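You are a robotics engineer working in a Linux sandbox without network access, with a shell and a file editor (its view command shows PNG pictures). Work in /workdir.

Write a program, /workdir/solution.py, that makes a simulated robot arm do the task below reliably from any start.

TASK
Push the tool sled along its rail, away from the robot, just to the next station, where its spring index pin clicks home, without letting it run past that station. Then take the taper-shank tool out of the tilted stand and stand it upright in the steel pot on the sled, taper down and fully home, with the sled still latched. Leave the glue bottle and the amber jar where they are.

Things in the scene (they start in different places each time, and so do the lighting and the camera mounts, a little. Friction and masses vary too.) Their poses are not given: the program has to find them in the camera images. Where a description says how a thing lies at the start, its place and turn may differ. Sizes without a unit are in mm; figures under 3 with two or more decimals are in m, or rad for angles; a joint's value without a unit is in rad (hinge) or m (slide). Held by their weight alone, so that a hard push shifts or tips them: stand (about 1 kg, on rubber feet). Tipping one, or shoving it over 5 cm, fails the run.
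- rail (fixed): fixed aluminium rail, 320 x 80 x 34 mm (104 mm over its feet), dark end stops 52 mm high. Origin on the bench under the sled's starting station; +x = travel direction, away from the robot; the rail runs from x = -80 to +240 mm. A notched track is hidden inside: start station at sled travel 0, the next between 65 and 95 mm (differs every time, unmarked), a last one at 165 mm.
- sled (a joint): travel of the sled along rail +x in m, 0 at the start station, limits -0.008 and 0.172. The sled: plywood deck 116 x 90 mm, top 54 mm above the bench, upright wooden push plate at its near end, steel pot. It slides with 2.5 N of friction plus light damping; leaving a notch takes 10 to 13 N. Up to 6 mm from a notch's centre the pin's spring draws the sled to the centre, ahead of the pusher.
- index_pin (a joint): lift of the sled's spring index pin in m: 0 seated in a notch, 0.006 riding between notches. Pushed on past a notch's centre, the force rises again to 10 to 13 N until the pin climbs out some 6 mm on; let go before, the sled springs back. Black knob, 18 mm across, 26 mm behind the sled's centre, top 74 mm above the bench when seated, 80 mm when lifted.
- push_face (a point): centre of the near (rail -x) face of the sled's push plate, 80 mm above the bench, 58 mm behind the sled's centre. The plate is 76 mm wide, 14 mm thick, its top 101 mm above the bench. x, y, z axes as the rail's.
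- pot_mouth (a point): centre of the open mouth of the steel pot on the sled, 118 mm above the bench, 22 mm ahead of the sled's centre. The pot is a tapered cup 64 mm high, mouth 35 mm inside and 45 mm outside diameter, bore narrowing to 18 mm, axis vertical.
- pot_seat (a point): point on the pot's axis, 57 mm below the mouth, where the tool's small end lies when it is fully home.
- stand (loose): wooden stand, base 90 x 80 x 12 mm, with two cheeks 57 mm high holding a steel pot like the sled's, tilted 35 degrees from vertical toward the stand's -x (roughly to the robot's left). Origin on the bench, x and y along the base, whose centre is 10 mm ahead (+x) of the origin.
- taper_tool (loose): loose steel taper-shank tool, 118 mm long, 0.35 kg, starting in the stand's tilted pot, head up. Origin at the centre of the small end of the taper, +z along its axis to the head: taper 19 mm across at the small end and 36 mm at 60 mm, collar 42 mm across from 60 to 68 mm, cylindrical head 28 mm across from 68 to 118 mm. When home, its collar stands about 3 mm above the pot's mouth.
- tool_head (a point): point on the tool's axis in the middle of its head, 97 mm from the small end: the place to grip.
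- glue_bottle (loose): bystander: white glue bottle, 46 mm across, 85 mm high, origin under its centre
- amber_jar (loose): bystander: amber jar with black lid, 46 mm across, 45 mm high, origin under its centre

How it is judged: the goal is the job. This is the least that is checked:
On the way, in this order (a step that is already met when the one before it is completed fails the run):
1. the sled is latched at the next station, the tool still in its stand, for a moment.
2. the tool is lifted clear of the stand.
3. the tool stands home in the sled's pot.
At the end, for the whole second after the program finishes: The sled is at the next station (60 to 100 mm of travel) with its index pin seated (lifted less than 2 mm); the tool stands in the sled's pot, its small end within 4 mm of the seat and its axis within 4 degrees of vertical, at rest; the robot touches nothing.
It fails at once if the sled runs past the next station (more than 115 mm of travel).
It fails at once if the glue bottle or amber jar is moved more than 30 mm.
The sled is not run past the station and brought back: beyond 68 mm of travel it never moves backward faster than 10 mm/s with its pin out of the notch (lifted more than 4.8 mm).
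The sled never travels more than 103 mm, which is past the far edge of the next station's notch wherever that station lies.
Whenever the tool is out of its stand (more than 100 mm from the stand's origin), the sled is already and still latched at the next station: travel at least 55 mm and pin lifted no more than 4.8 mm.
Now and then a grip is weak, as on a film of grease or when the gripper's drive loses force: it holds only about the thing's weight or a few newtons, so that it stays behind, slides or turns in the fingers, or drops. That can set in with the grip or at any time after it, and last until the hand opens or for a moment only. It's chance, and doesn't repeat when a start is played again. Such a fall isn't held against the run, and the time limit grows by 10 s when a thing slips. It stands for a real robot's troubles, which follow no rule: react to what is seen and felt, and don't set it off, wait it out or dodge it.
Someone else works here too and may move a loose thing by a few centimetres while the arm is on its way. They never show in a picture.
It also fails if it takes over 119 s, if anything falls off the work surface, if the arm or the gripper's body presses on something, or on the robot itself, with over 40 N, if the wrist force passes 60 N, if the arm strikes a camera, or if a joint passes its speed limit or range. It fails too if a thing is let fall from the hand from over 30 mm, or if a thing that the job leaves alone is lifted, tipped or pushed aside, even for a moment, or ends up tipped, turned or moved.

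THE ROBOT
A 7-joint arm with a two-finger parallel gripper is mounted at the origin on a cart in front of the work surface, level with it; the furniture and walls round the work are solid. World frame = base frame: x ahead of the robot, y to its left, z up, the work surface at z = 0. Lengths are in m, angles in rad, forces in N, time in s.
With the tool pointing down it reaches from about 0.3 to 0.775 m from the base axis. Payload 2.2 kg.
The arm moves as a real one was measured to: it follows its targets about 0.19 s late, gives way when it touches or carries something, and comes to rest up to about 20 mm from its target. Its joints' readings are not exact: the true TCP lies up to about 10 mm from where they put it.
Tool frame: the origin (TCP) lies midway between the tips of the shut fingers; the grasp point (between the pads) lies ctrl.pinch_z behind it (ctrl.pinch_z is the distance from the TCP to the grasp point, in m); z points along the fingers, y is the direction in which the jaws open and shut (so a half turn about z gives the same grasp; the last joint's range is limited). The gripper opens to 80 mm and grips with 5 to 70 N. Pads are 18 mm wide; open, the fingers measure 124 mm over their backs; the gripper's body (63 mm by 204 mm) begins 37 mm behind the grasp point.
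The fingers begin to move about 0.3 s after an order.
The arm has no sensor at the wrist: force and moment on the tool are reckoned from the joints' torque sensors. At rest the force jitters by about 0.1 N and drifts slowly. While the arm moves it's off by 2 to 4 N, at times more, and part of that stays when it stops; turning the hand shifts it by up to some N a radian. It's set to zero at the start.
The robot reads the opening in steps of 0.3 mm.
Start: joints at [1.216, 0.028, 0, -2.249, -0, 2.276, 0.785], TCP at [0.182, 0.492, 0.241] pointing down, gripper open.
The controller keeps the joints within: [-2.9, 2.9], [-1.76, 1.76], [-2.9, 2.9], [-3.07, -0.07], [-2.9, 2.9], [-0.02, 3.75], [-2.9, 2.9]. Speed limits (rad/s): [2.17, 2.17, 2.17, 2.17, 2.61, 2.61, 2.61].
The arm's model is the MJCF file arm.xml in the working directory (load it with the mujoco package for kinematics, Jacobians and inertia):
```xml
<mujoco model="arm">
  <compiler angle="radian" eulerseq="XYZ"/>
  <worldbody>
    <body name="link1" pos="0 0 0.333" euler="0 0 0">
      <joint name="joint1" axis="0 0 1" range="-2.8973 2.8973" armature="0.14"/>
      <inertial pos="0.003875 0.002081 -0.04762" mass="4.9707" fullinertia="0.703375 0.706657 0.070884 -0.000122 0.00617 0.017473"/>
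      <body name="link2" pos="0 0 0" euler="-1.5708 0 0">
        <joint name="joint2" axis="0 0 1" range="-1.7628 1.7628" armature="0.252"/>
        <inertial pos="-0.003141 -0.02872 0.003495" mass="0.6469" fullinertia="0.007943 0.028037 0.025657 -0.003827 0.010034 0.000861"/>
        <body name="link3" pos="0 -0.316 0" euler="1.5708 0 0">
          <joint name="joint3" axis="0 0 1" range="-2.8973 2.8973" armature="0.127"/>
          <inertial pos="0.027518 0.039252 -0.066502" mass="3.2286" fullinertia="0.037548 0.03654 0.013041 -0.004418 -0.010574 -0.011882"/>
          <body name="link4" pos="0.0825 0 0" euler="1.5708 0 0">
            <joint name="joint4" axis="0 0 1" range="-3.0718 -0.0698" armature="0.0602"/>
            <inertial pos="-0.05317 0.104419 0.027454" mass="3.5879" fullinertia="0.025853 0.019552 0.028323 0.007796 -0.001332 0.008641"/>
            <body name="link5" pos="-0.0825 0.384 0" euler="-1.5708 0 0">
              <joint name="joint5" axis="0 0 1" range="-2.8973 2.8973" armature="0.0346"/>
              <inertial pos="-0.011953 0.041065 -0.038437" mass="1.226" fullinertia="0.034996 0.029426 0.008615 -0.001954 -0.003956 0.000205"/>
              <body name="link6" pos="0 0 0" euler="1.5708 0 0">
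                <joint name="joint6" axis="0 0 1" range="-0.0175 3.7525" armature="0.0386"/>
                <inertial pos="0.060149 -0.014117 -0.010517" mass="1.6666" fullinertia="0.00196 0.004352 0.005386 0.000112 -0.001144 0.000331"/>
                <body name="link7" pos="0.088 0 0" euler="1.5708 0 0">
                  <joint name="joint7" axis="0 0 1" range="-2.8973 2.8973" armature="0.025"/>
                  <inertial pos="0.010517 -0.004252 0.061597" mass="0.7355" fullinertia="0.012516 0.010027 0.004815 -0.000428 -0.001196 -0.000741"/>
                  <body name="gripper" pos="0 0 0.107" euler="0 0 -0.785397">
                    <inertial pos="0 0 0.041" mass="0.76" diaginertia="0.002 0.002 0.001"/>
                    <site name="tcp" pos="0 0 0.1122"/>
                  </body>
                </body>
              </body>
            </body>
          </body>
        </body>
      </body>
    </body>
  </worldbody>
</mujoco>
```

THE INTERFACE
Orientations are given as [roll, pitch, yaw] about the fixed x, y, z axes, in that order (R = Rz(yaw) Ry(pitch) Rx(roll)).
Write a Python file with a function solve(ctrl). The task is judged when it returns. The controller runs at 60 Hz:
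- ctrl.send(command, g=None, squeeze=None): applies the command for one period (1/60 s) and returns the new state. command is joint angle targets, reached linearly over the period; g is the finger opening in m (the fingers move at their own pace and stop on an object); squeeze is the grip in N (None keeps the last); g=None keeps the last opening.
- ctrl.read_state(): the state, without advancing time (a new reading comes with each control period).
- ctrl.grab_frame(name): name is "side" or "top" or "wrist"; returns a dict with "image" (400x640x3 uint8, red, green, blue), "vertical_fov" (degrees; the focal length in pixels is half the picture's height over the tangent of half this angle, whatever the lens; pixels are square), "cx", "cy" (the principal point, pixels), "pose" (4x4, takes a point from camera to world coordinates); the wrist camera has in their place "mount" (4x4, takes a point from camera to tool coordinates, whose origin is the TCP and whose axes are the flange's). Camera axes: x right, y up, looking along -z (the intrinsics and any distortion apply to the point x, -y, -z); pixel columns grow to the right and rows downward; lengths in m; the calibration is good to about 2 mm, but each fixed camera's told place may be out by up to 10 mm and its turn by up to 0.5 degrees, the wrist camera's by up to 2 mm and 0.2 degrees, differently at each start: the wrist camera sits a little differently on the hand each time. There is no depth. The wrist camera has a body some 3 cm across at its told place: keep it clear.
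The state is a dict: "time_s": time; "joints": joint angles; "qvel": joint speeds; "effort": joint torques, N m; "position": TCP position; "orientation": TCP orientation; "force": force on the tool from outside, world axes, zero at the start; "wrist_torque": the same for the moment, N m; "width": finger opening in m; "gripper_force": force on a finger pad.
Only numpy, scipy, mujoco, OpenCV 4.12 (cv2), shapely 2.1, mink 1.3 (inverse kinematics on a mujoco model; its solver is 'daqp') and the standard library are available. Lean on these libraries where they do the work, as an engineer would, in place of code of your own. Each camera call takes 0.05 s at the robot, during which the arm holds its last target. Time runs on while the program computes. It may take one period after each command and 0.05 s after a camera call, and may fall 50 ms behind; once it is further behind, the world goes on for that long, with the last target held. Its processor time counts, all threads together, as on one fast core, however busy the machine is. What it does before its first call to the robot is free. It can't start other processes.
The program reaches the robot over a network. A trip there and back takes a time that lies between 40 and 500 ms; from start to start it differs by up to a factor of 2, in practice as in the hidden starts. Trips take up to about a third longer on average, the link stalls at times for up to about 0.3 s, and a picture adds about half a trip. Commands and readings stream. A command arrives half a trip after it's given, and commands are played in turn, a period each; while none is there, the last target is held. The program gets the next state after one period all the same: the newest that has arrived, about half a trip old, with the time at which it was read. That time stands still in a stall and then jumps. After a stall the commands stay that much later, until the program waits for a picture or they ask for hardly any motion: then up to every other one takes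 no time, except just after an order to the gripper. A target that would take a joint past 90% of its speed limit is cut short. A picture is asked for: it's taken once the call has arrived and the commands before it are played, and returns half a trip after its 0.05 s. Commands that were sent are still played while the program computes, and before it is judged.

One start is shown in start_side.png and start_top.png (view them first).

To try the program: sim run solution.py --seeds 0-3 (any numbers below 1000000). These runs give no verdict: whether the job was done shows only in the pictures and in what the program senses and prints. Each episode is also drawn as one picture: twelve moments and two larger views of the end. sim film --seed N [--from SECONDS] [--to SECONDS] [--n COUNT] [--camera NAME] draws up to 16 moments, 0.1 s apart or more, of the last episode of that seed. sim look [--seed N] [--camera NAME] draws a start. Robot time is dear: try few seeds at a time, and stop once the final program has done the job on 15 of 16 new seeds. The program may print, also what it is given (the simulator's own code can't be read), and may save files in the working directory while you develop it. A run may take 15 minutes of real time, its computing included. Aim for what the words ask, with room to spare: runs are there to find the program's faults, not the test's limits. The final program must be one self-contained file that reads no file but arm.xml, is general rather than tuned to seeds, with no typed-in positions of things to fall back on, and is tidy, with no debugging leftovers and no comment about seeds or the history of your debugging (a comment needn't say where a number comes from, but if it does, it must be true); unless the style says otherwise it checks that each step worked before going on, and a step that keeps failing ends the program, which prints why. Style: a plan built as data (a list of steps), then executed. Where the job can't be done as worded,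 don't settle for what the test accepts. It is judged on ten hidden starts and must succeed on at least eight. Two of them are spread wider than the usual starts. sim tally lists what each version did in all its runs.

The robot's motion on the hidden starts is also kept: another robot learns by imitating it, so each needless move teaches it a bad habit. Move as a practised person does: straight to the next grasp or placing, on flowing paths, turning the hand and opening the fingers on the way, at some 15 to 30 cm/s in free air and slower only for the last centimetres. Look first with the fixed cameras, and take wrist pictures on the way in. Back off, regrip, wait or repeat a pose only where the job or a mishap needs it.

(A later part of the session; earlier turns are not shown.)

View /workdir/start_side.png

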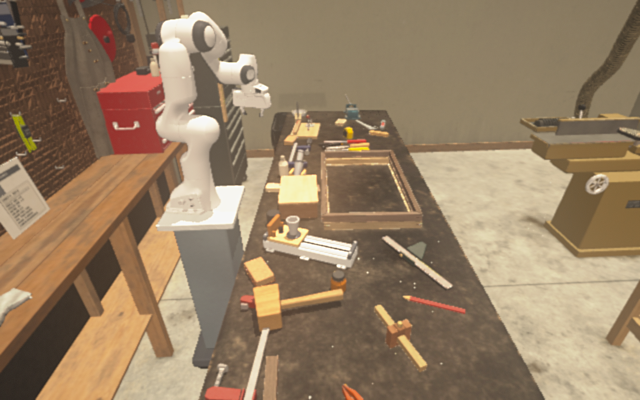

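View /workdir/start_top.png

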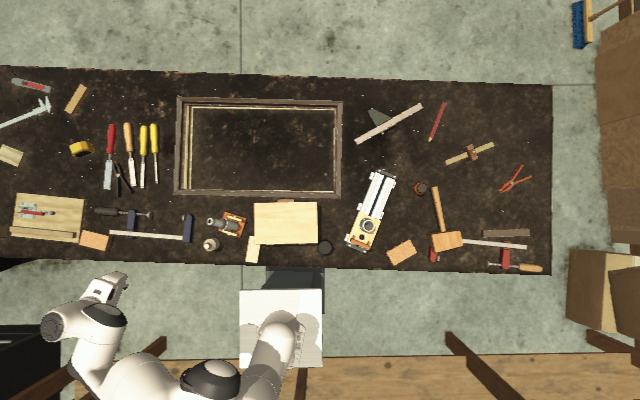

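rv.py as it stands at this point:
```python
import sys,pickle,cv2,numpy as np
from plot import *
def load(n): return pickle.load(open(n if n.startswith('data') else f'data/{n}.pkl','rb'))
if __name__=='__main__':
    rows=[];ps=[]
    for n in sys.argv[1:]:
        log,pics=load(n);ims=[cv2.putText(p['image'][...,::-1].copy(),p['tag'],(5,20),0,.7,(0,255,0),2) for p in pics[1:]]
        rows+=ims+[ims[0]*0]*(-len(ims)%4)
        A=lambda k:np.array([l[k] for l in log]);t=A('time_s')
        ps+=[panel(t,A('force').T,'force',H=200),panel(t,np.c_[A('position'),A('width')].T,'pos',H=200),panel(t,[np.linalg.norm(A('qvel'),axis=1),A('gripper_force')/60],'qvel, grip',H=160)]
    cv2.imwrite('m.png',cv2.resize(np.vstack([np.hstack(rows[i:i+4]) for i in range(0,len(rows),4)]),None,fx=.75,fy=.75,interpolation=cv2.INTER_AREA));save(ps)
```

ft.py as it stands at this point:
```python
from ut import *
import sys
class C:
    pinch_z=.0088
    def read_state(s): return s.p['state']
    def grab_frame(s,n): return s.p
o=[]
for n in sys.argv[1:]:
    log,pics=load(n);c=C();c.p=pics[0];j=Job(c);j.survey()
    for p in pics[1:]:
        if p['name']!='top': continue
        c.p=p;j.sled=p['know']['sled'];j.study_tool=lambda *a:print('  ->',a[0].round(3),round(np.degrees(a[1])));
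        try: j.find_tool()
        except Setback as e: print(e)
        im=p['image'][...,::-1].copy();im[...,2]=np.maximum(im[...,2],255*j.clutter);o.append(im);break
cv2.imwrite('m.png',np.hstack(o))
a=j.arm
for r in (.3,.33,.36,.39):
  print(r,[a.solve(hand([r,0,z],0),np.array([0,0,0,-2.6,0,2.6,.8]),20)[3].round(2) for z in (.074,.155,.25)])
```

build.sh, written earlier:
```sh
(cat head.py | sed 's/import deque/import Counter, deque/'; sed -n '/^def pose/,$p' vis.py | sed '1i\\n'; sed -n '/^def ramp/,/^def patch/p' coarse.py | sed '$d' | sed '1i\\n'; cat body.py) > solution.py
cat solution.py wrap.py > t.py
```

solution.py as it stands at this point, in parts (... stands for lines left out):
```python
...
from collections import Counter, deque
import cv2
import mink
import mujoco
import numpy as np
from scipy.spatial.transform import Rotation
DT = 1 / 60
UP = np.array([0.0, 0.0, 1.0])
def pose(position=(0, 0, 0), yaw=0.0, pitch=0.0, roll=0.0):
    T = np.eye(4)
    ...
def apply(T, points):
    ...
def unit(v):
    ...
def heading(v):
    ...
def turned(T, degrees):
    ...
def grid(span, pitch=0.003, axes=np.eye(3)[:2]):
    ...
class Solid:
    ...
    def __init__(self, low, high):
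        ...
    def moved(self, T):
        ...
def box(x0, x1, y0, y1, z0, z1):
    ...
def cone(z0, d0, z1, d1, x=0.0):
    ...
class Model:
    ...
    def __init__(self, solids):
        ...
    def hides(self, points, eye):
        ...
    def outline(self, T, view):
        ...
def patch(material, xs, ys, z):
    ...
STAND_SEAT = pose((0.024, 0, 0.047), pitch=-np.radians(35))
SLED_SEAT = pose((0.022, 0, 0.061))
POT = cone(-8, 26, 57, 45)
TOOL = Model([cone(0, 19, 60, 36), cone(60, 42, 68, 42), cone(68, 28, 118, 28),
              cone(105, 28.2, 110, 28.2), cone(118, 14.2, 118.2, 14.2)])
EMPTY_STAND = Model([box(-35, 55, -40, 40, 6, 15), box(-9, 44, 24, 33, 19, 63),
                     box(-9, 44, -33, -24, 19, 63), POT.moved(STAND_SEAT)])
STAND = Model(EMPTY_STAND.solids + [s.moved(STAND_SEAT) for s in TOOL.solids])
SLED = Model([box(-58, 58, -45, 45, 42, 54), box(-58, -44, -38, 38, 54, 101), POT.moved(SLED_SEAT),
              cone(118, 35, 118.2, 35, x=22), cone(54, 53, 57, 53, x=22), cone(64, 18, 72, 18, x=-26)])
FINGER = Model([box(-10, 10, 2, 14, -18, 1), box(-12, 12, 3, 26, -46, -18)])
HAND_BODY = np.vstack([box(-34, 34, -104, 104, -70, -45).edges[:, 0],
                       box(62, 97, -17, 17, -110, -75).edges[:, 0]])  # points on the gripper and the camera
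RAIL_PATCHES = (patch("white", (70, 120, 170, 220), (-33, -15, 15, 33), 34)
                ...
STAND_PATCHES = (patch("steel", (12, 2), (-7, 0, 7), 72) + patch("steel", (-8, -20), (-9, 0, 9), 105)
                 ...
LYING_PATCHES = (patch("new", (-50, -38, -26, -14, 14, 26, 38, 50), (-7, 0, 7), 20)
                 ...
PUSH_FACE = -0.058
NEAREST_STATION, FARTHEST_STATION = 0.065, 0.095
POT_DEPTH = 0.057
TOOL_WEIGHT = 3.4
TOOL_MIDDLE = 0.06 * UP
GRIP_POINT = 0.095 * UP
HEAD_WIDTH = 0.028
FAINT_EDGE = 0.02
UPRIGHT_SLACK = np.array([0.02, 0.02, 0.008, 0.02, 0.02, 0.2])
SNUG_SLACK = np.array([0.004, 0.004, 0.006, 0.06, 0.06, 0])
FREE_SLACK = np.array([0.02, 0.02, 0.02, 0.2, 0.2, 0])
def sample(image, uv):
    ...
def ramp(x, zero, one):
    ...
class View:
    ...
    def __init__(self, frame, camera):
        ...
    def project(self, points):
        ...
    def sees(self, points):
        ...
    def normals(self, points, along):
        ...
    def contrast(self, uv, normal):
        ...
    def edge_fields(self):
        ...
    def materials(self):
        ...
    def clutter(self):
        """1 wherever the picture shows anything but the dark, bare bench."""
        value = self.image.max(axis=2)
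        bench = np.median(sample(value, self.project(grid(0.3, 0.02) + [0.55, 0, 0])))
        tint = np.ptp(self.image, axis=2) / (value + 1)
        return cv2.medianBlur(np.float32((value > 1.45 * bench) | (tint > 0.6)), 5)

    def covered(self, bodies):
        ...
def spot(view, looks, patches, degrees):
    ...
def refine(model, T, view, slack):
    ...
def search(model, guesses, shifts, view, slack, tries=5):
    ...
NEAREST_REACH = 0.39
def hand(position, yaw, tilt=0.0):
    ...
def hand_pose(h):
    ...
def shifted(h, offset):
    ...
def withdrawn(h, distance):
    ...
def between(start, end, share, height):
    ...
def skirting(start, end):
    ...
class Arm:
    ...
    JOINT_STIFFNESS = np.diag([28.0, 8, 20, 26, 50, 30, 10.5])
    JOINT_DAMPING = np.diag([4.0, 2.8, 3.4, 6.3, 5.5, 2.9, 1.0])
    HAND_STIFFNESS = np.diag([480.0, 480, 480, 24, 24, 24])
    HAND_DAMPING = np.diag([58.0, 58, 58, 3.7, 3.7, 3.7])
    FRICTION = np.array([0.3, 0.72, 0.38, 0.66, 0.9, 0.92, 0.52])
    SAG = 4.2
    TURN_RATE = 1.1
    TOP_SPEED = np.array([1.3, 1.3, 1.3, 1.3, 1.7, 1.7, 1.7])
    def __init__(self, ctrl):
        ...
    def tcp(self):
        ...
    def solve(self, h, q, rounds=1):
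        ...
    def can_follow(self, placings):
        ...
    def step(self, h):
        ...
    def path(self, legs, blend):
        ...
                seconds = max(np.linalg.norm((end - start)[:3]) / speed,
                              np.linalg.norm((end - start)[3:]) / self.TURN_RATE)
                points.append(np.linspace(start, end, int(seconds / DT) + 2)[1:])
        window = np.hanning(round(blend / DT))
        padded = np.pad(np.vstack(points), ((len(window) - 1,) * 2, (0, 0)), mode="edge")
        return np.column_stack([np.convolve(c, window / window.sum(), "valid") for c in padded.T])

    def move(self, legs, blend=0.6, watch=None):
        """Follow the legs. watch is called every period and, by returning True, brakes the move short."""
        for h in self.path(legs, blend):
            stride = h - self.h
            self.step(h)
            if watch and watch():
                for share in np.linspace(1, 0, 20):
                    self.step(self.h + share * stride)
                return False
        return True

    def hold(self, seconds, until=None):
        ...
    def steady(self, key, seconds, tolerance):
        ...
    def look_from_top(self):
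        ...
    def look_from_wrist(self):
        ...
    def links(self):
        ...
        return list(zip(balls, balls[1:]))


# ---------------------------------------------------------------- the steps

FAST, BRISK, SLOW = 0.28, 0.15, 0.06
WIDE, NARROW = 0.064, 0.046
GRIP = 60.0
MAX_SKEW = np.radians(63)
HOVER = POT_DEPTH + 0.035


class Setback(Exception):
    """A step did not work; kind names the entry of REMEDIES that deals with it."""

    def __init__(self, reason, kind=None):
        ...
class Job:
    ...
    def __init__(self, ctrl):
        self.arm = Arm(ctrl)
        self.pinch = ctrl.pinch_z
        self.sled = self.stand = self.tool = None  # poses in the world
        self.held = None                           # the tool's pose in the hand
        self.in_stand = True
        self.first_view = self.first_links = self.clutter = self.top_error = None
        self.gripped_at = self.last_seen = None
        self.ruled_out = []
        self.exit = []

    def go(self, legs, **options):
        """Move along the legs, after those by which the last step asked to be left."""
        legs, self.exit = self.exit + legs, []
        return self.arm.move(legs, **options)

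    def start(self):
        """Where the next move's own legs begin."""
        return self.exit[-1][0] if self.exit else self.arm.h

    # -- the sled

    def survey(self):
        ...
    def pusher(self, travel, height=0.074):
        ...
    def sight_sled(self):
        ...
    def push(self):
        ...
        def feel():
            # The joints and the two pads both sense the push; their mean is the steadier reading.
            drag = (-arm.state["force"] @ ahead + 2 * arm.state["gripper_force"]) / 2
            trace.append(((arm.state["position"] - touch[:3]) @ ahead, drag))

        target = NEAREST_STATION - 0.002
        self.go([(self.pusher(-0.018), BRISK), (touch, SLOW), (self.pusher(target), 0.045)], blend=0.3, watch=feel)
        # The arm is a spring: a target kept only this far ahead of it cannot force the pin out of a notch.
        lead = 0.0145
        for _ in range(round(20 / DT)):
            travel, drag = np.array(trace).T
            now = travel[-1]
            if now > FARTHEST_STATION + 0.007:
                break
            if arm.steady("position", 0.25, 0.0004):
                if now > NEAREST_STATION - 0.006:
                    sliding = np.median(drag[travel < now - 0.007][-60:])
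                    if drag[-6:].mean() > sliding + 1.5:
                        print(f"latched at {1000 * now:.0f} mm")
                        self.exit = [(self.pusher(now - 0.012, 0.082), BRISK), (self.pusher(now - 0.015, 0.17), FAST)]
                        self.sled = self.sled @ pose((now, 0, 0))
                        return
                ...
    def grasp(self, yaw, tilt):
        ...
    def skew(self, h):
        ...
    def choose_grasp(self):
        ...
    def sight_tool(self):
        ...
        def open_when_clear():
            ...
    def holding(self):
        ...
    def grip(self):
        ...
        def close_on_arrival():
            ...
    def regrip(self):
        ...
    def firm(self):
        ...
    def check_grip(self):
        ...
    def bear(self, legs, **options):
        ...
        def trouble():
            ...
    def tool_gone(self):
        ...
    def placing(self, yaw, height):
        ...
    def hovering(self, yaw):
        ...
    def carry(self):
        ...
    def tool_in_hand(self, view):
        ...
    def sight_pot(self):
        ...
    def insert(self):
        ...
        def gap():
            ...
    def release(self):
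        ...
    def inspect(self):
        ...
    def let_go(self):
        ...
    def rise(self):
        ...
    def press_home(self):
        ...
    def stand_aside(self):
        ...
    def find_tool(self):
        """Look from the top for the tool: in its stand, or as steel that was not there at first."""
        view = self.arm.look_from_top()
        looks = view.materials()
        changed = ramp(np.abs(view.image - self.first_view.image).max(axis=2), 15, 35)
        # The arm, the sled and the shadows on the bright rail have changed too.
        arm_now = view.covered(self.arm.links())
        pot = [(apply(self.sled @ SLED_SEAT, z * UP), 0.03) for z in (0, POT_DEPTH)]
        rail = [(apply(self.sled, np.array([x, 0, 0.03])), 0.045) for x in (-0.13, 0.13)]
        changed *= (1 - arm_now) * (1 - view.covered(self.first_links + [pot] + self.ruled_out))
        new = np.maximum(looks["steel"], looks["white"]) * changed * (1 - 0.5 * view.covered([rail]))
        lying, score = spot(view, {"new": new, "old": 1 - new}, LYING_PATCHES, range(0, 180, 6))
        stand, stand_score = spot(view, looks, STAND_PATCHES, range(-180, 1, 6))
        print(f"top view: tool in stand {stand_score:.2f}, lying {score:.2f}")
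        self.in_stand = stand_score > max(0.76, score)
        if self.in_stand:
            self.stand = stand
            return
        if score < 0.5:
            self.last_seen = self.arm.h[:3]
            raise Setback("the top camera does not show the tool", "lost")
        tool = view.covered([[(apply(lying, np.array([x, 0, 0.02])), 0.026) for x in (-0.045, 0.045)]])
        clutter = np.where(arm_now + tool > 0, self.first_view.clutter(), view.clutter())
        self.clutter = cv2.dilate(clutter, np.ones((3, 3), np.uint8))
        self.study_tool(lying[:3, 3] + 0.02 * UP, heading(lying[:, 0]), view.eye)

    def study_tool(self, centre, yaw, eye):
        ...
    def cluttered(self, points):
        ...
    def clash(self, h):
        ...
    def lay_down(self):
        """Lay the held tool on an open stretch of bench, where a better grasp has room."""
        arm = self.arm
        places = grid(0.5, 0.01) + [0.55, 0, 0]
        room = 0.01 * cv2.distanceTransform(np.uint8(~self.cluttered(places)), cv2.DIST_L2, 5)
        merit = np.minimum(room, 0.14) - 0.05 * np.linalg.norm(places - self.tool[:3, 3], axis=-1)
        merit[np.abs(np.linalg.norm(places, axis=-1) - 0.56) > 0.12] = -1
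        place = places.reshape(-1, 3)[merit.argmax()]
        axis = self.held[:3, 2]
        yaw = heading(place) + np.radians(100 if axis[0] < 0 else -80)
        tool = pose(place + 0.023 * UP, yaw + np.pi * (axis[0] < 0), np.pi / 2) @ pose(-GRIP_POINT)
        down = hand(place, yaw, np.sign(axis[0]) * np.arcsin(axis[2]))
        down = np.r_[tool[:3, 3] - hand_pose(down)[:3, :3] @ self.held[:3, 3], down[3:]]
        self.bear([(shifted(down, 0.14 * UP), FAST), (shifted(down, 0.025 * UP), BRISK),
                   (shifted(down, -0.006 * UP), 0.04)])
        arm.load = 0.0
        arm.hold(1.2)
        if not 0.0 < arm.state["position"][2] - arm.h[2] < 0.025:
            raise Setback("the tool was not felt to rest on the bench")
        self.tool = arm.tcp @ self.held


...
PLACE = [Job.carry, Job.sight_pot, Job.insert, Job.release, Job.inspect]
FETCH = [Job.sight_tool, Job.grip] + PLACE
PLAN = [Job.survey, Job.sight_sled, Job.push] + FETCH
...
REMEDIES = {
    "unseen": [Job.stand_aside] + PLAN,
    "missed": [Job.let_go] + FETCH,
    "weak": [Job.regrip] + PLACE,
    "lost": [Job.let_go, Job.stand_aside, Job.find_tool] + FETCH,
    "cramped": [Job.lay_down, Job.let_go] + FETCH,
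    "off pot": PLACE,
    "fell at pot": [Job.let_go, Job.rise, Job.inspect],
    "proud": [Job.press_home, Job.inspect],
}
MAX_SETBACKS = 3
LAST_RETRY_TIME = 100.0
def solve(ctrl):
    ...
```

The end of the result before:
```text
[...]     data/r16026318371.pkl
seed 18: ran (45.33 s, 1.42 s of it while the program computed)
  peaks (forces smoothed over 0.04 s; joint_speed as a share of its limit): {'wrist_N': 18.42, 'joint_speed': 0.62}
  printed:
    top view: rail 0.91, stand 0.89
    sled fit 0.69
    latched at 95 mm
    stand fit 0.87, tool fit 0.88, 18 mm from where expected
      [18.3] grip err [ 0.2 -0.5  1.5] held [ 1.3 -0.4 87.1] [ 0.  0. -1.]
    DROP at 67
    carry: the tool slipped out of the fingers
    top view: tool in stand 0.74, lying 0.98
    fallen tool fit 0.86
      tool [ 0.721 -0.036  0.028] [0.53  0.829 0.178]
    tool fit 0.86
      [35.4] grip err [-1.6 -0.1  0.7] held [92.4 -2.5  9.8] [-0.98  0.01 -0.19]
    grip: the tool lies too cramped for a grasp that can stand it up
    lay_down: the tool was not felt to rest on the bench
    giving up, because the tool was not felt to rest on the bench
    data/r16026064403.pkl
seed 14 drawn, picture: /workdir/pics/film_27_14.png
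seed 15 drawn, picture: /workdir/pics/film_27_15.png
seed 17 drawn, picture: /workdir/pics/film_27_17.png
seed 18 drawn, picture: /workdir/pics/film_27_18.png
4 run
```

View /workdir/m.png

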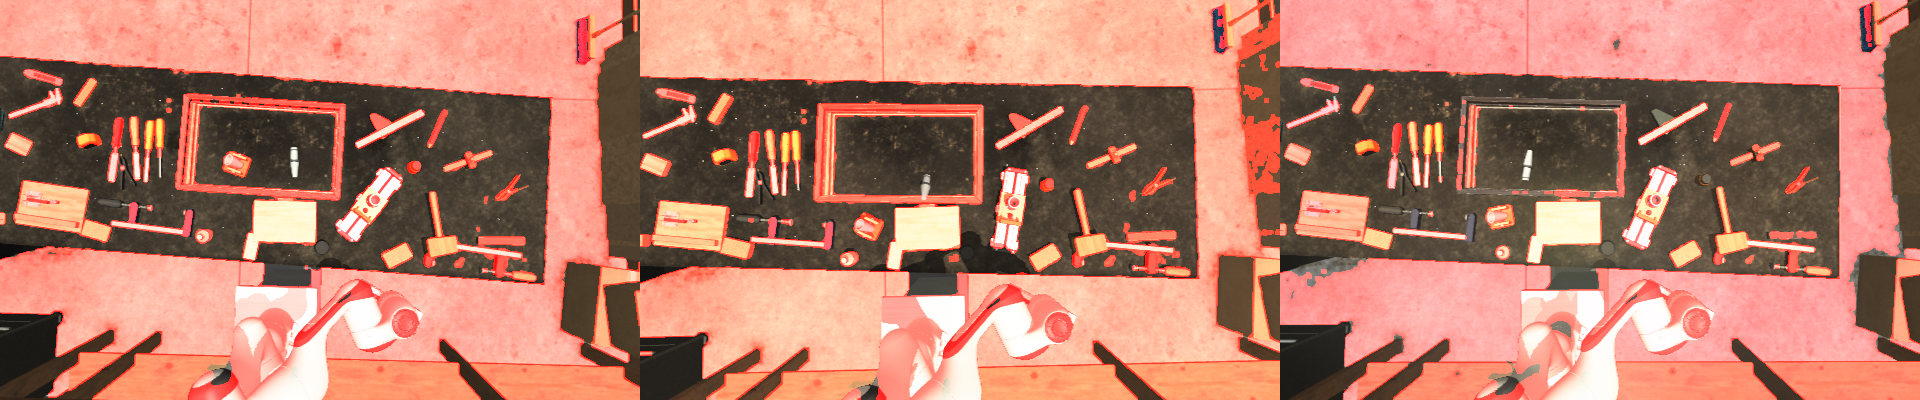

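```bash
cd /workdir; python - <<'E'
from rv import *
ps=[]
for n,t0 in [('r16026318371',34),('r16026064403',34),('r16040765906',34)]:
    log,pics=load(n);L=[l for l in log if t0<l['time_s']<46];A=lambda k:np.array([l[k] for l in L])
    ps.append(np.hstack([panel(A('time_s'),[A('position')[:,2]*1e3,A('h')[:,2]*1e3,A('width')*1e3,A('gripper_force'),A('h')[:,4]*57],n+' z, zcmd, w, pad,tilt',W=900,H=330),panel(A('time_s'),A('force').T,'F',W=700,H=330)]))
    print(L[-1]['h'],L[-1]['position'],L[-1]['joints'])
save(ps)
E
sim film --seed 17 --from 35 --to 44 --n 12 --camera side
```

View /workdir/m2.png

View /workdir/pics/film_27_17.png

```text
[ 0.66833734 -0.04634053 -0.05175578  1.64122931 -0.3488374 ] [ 0.66457045 -0.04274394  0.01048413] [-0.13649605  0.85977461 -0.00380551 -1.59363944  0.50285549  2.29859061
 -1.35837027]
[ 0.67231634 -0.09385355  0.04395402  1.59716923  0.18893206] [ 0.668729   -0.09264899  0.03764473] [-0.10464945  0.77250832 -0.00253338 -1.68812864 -0.29477086  2.45583115
 -0.6918966 ]
[ 0.4972225  -0.30401125  0.24551346  1.55331586  0.75236005] [ 0.4995217  -0.18918163  0.24621752] [-3.16899191e-01 -4.94238322e-02 -2.56426779e-03 -2.41852999e+00
 -6.20606110e-01  2.59348186e+00 -1.05704980e+00]
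picture: /workdir/pics/part_2_17.png
```

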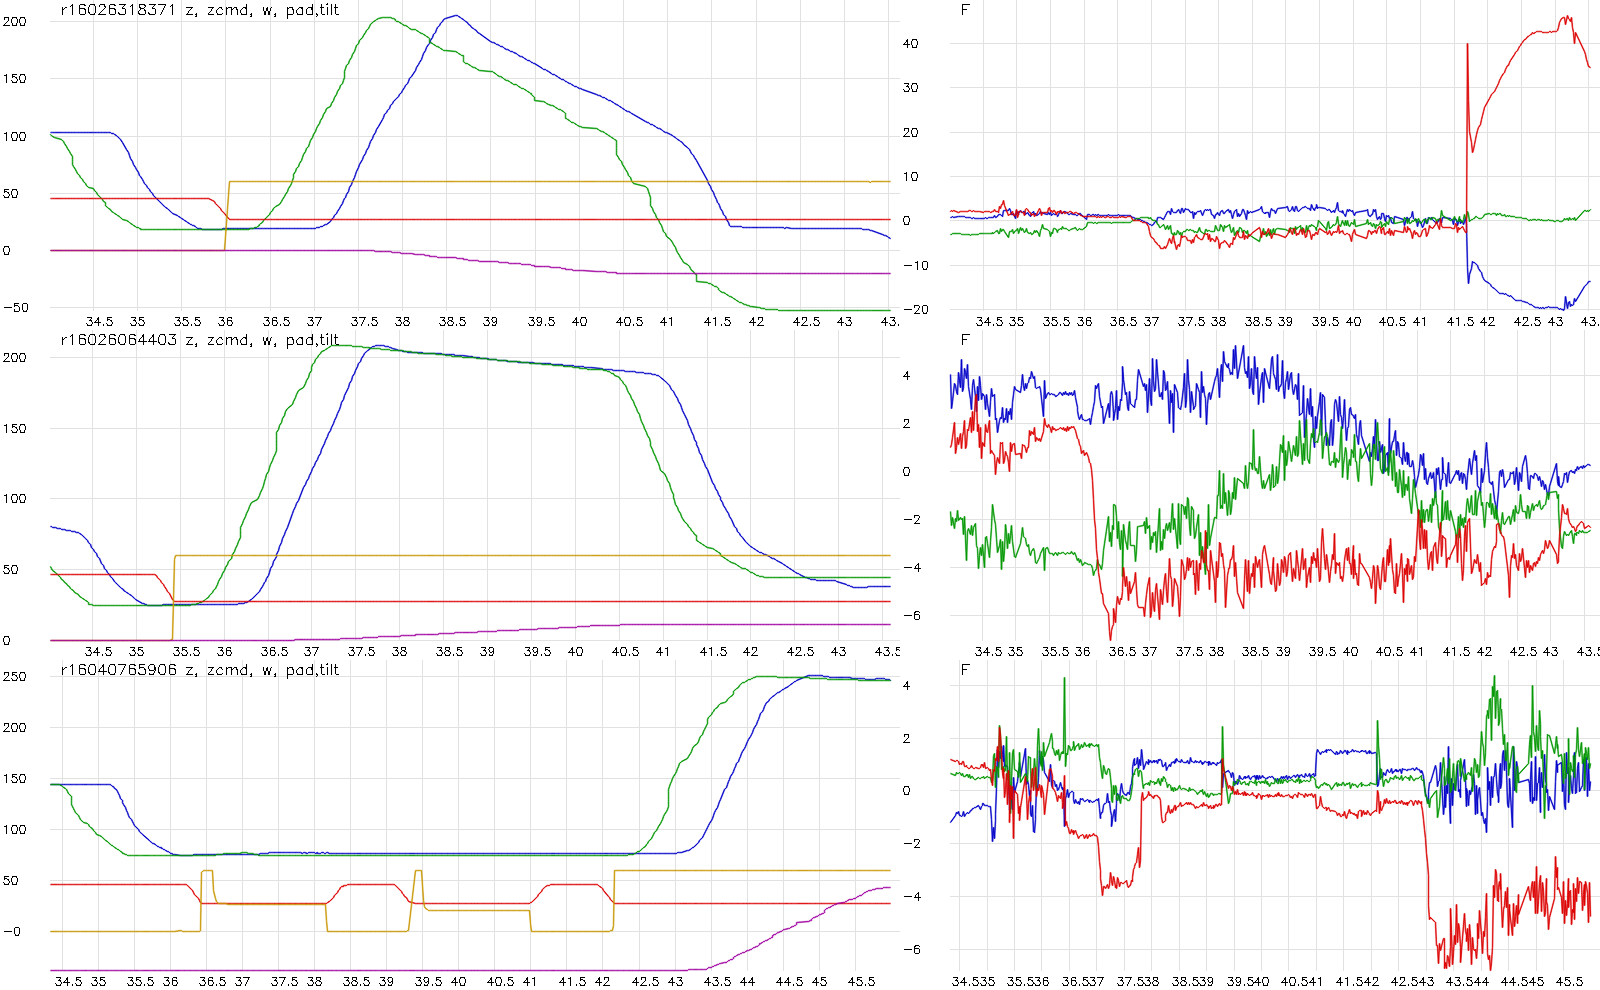

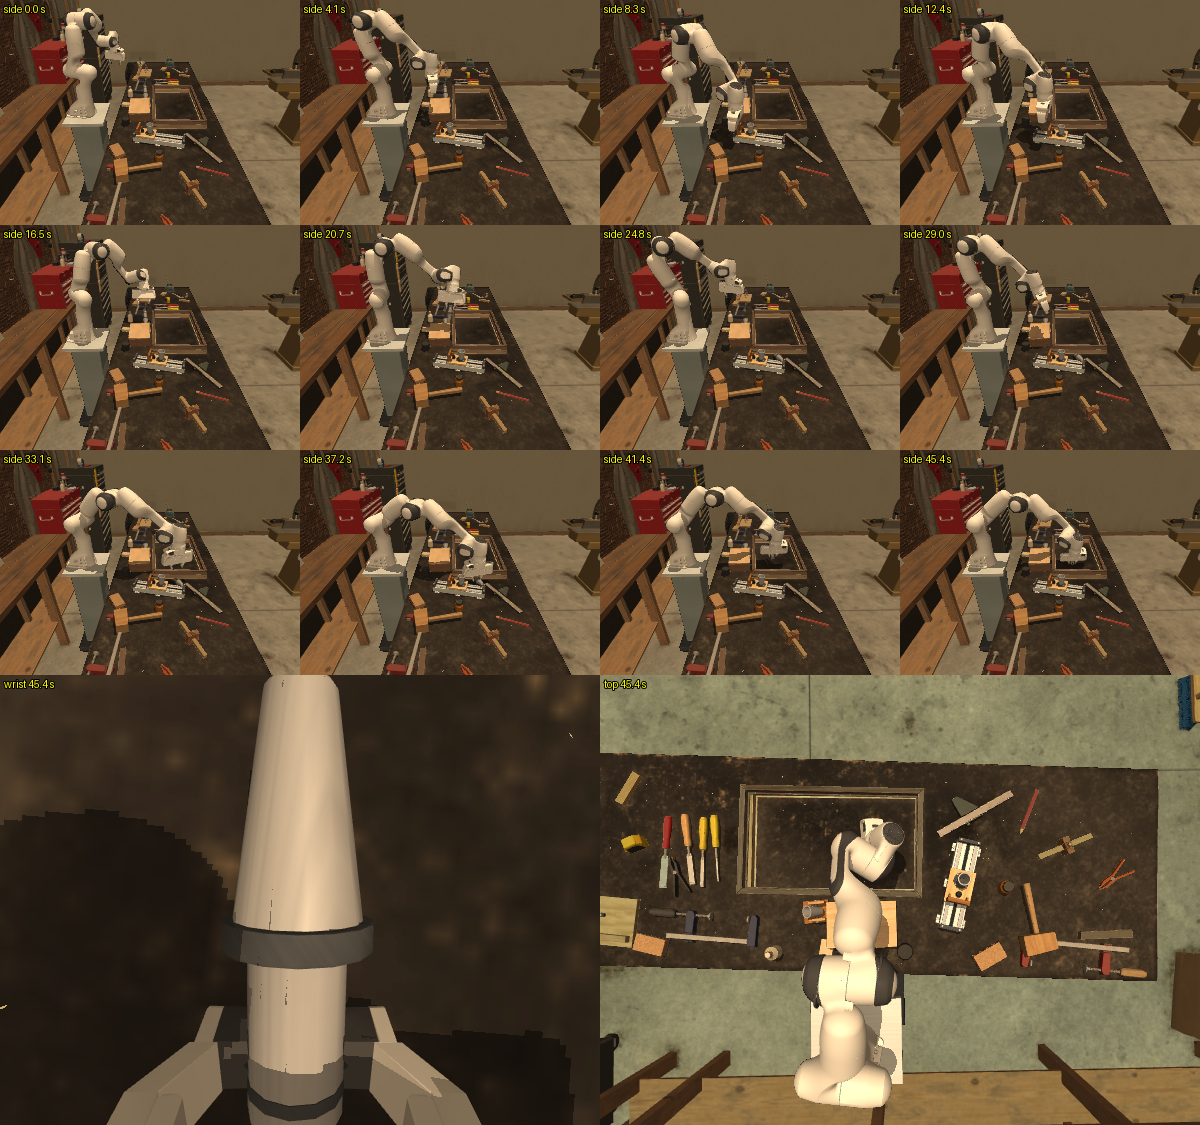

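```bash
cd /workdir; python - <<'E'
s=open('solution.py').read()
a=s.index("        tool = pose(place + 0.023");b=s.index("        self.bear([(shifted(down, 0.14")
s=s[:a]+'''        down = withdrawn(hand(place + 0.023 * UP, yaw, -np.arctan(axis[2] / axis[0])), -self.pinch)
'''+s[b:]
s=s.replace("(shifted(down, -0.006 * UP), 0.04)","(shifted(down, -0.008 * UP), 0.04)").replace('if not 0.0 < arm.state["position"][2] - arm.h[2] < 0.025','if not -0.002 < arm.state["position"][2] - arm.h[2] < 0.03')
s=s.replace('''        return cv2.medianBlur(np.float32((value > 1.45 * bench) | (tint > 0.6)), 5)
''','''        _, labels, stats, _ = cv2.connectedComponentsWithStats(np.uint8((value > 1.45 * bench) | (tint > 0.55)))
        return np.float32((labels > 0) & (stats[labels, cv2.CC_STAT_AREA] > 35))
''').replace("self.clutter = cv2.dilate(clutter, np.ones((3, 3), np.uint8))","self.clutter = cv2.morphologyEx(clutter, cv2.MORPH_CLOSE, np.ones((7, 7), np.uint8))")
a=s.index("    def go(self");b=s.index("    def start(self)")
s=s[:a]+'''    def go(self, legs, blend=0.6, watch=None):
        """Move along the legs, after those by which the last step asked to be left; back off from a bump."""
        arm, legs, self.exit = self.arm, self.exit + legs, []
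        bumps = []

        def guard():
            if min(np.linalg.norm(s["force"]) for s in list(arm.recent)[-3:]) > BUMP_FORCE:
                bumps.append(arm.state["position"])
            return bumps or (watch and watch())

        finished = arm.move(legs, blend, guard)
        if bumps:
            arm.move([(np.r_[bumps[0] + 0.04 * UP, arm.h[3:]], FAST)], 0.3)
            arm.hold(0.8)
            remedy = "off pot" if self.holding() else "lost"
            raise Setback("the hand ran into something", remedy if self.latched else None)
        return finished

'''+s[b:]
s=s.replace("def move(self, legs, blend=0.6, watch=None)","def move(self, legs, blend, watch=None)").replace("GRIP = 60.0\n","GRIP = 60.0\nBUMP_FORCE = 32.0\n").replace("self.in_stand = True\n","self.in_stand, self.latched = True, False\n")
s=s.replace("                        self.sled = self.sled @ pose((now, 0, 0))\n","                        self.sled, self.latched = self.sled @ pose((now, 0, 0)), True\n")
open('solution.py','w').write(s)
E
python ft.py r16026318371 r16026064403 r15921717700 | head -9
cat > x_drop2.py <<'E'
def _hook(s, g, f):
    if not hasattr(s, 'at'):
        rng = np.random.default_rng(); s.where = rng.choice(['carry', 'carry', 'carry', 'insert']); s.at = int(rng.integers(100, 185)) if s.where == 'carry' else 1; print('DROP at', s.where, s.at)
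    if s.tag == s.where and not hasattr(s, 'done'):
        if s.at < s.n < s.at + 12: return 0.036, f
        if s.n >= s.at + 12: s.done = 1
    return g, f
E
sh build.sh x_drop2.py; sim run t.py --seeds 17-20 | tee out.txt
```

View /workdir/m.png

```text
top view: rail 0.94, stand 0.66
top view: tool in stand 0.56, lying 0.90
  -> [ 0.66  -0.312  0.02 ] 102
top view: rail 0.91, stand 0.89
top view: tool in stand 0.74, lying 0.98
  -> [ 0.72  -0.024  0.02 ] 54
top view: rail 0.82, stand 0.88
top view: tool in stand 0.62, lying 0.99
  -> [0.632 0.14  0.02 ] 168
seed 17: ran (28.02 s, 0.77 s of it while the program computed)
  peaks (forces smoothed over 0.04 s; joint_speed as a share of its limit): {'wrist_N': 18.5, 'joint_speed': 0.34}
  printed:
    top view: rail 0.94, stand 0.66
    DROP at insert 1
    sled fit 0.78
    latched at 71 mm
    stand fit 0.92, tool fit 0.93, 24 mm from where expected
      [18.2] grip err [-0.2  0.   1.1] held [ 0.6  0.  87.1] [ 0.  0. -1.]
    held tool fit 0.92, sled fit 0.88
      [22.7] sight_pot err [ 0.8 -1.6 -1.5] held [ 2.3 -1.8 87.3] [ 0.    0.01 -1.  ]
    insert: the tool slipped out over the pot
    tool fit 0.92: 0.4 mm from the seat, leaning 1.5 degrees
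    done: the sled is latched and the tool is home
    data/r16145414846.pkl
seed 18: ran (25.6 s, 0.65 s of it while the program computed)
  peaks (forces smoothed over 0.04 s; joint_speed as a share of its limit): {'wrist_N': 18.44, 'joint_speed': 0.35}
  printed:
    top view: rail 0.91, stand 0.89
    DROP at carry 184
    sled fit 0.68
    latched at 95 mm
    stand fit 0.87, tool fit 0.88, 18 mm from where expected
      [18.1] grip err [ 0.1 -0.4  1.7] held [ 1.2 -0.3 87.4] [ 0.  0. -1.]
      [22.5] sight_pot err [ 3.1 -3.1  4.8] held [ 1.2 -0.3 87.4] [ 0.  0. -1.]
    sight_pot: the tool slipped out over the pot
    tool fit 0.88: 1.2 mm from the seat, leaning 1.4 degrees
    done: the sled is latched and the tool is home
    data/r16146095862.pkl
seed 19: ran (64.33 s, 2.1 s of it while the program computed)
  peaks (forces smoothed over 0.04 s; joint_speed as a share of its limit): {'wrist_N': 18.54, 'joint_speed': 0.54}
  printed:
    top view: rail 0.93, stand 0.89
    DROP at carry 117
    sled fit 0.69
    latched at 75 mm
    stand fit 0.92, tool fit 0.96, 16 mm from where expected
      [18.6] grip err [-0.  -0.3  1.1] held [ 0.9 -0.  86.9] [ 0.  0. -1.]
    carry: the tool slipped out of the fingers
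    top view: tool in stand 0.70, lying 0.94
    fallen tool fit 0.91
      tool [ 0.58  -0.093  0.045] [ 0.885 -0.076 -0.46 ]
    tool fit 0.82
      [35.8] grip err [1.6 1.  0.4] held [96.  -0.5 -4.5] [-1.   -0.01 -0.03]
    grip: the tool lies too cramped for a grasp that can stand it up
    tool fit 0.91
      [48.1] grip err [-0.5 -1.4  2. ] held [64.5  0.8 63. ] [-0.68 -0.   -0.73]
    carry: the grip went weak
    held tool fit 0.75, sled fit 0.72
      [56.0] sight_pot err [ 1.   1.7 -2.1] held [67.4 -0.6 61.6] [-0.7  -0.01 -0.72]
    tool set down 2 mm above the seat
    tool fit 0.89: 1.8 mm from the seat, leaning 1.7 degrees
    done: the sled is latched and the tool is home
    data/r16180640282.pkl
seed 20: ran (27.89 s, 1.2 s of it while the program computed)
  peaks (forces smoothed over 0.04 s; joint_speed as a share of its limit): {'wrist_N': 18.79, 'joint_speed': 0.35}
  printed:
    top view: rail 0.88, stand 0.78
    DROP at insert 1
    sled fit 0.72
    latched at 79 mm
    stand fit 0.85, tool fit 0.88, 16 mm from where expected
      [17.9] grip err [-0.1 -0.2  1. ] held [ 0.6 -0.1 86.9] [ 0.  0. -1.]
    held tool fit 0.85, sled fit 0.86
      [22.2] sight_pot err [-0.1 -0.8 -0.8] held [ 1.4 -1.4 87.3] [ 0.01  0.01 -1.  ]
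    insert: the tool slipped out over the pot
    tool fit 0.92: 1.6 mm from the seat, leaning 0.9 degrees
    done: the sled is latched and the tool is home
    data/r16146981422.pkl
seed 17 drawn, picture: /workdir/pics/film_31_17.png
seed 18 drawn, picture: /workdir/pics/film_31_18.png
seed 19 drawn, picture: /workdir/pics/film_31_19.png
seed 20 drawn, picture: /workdir/pics/film_31_20.png
4 run
```

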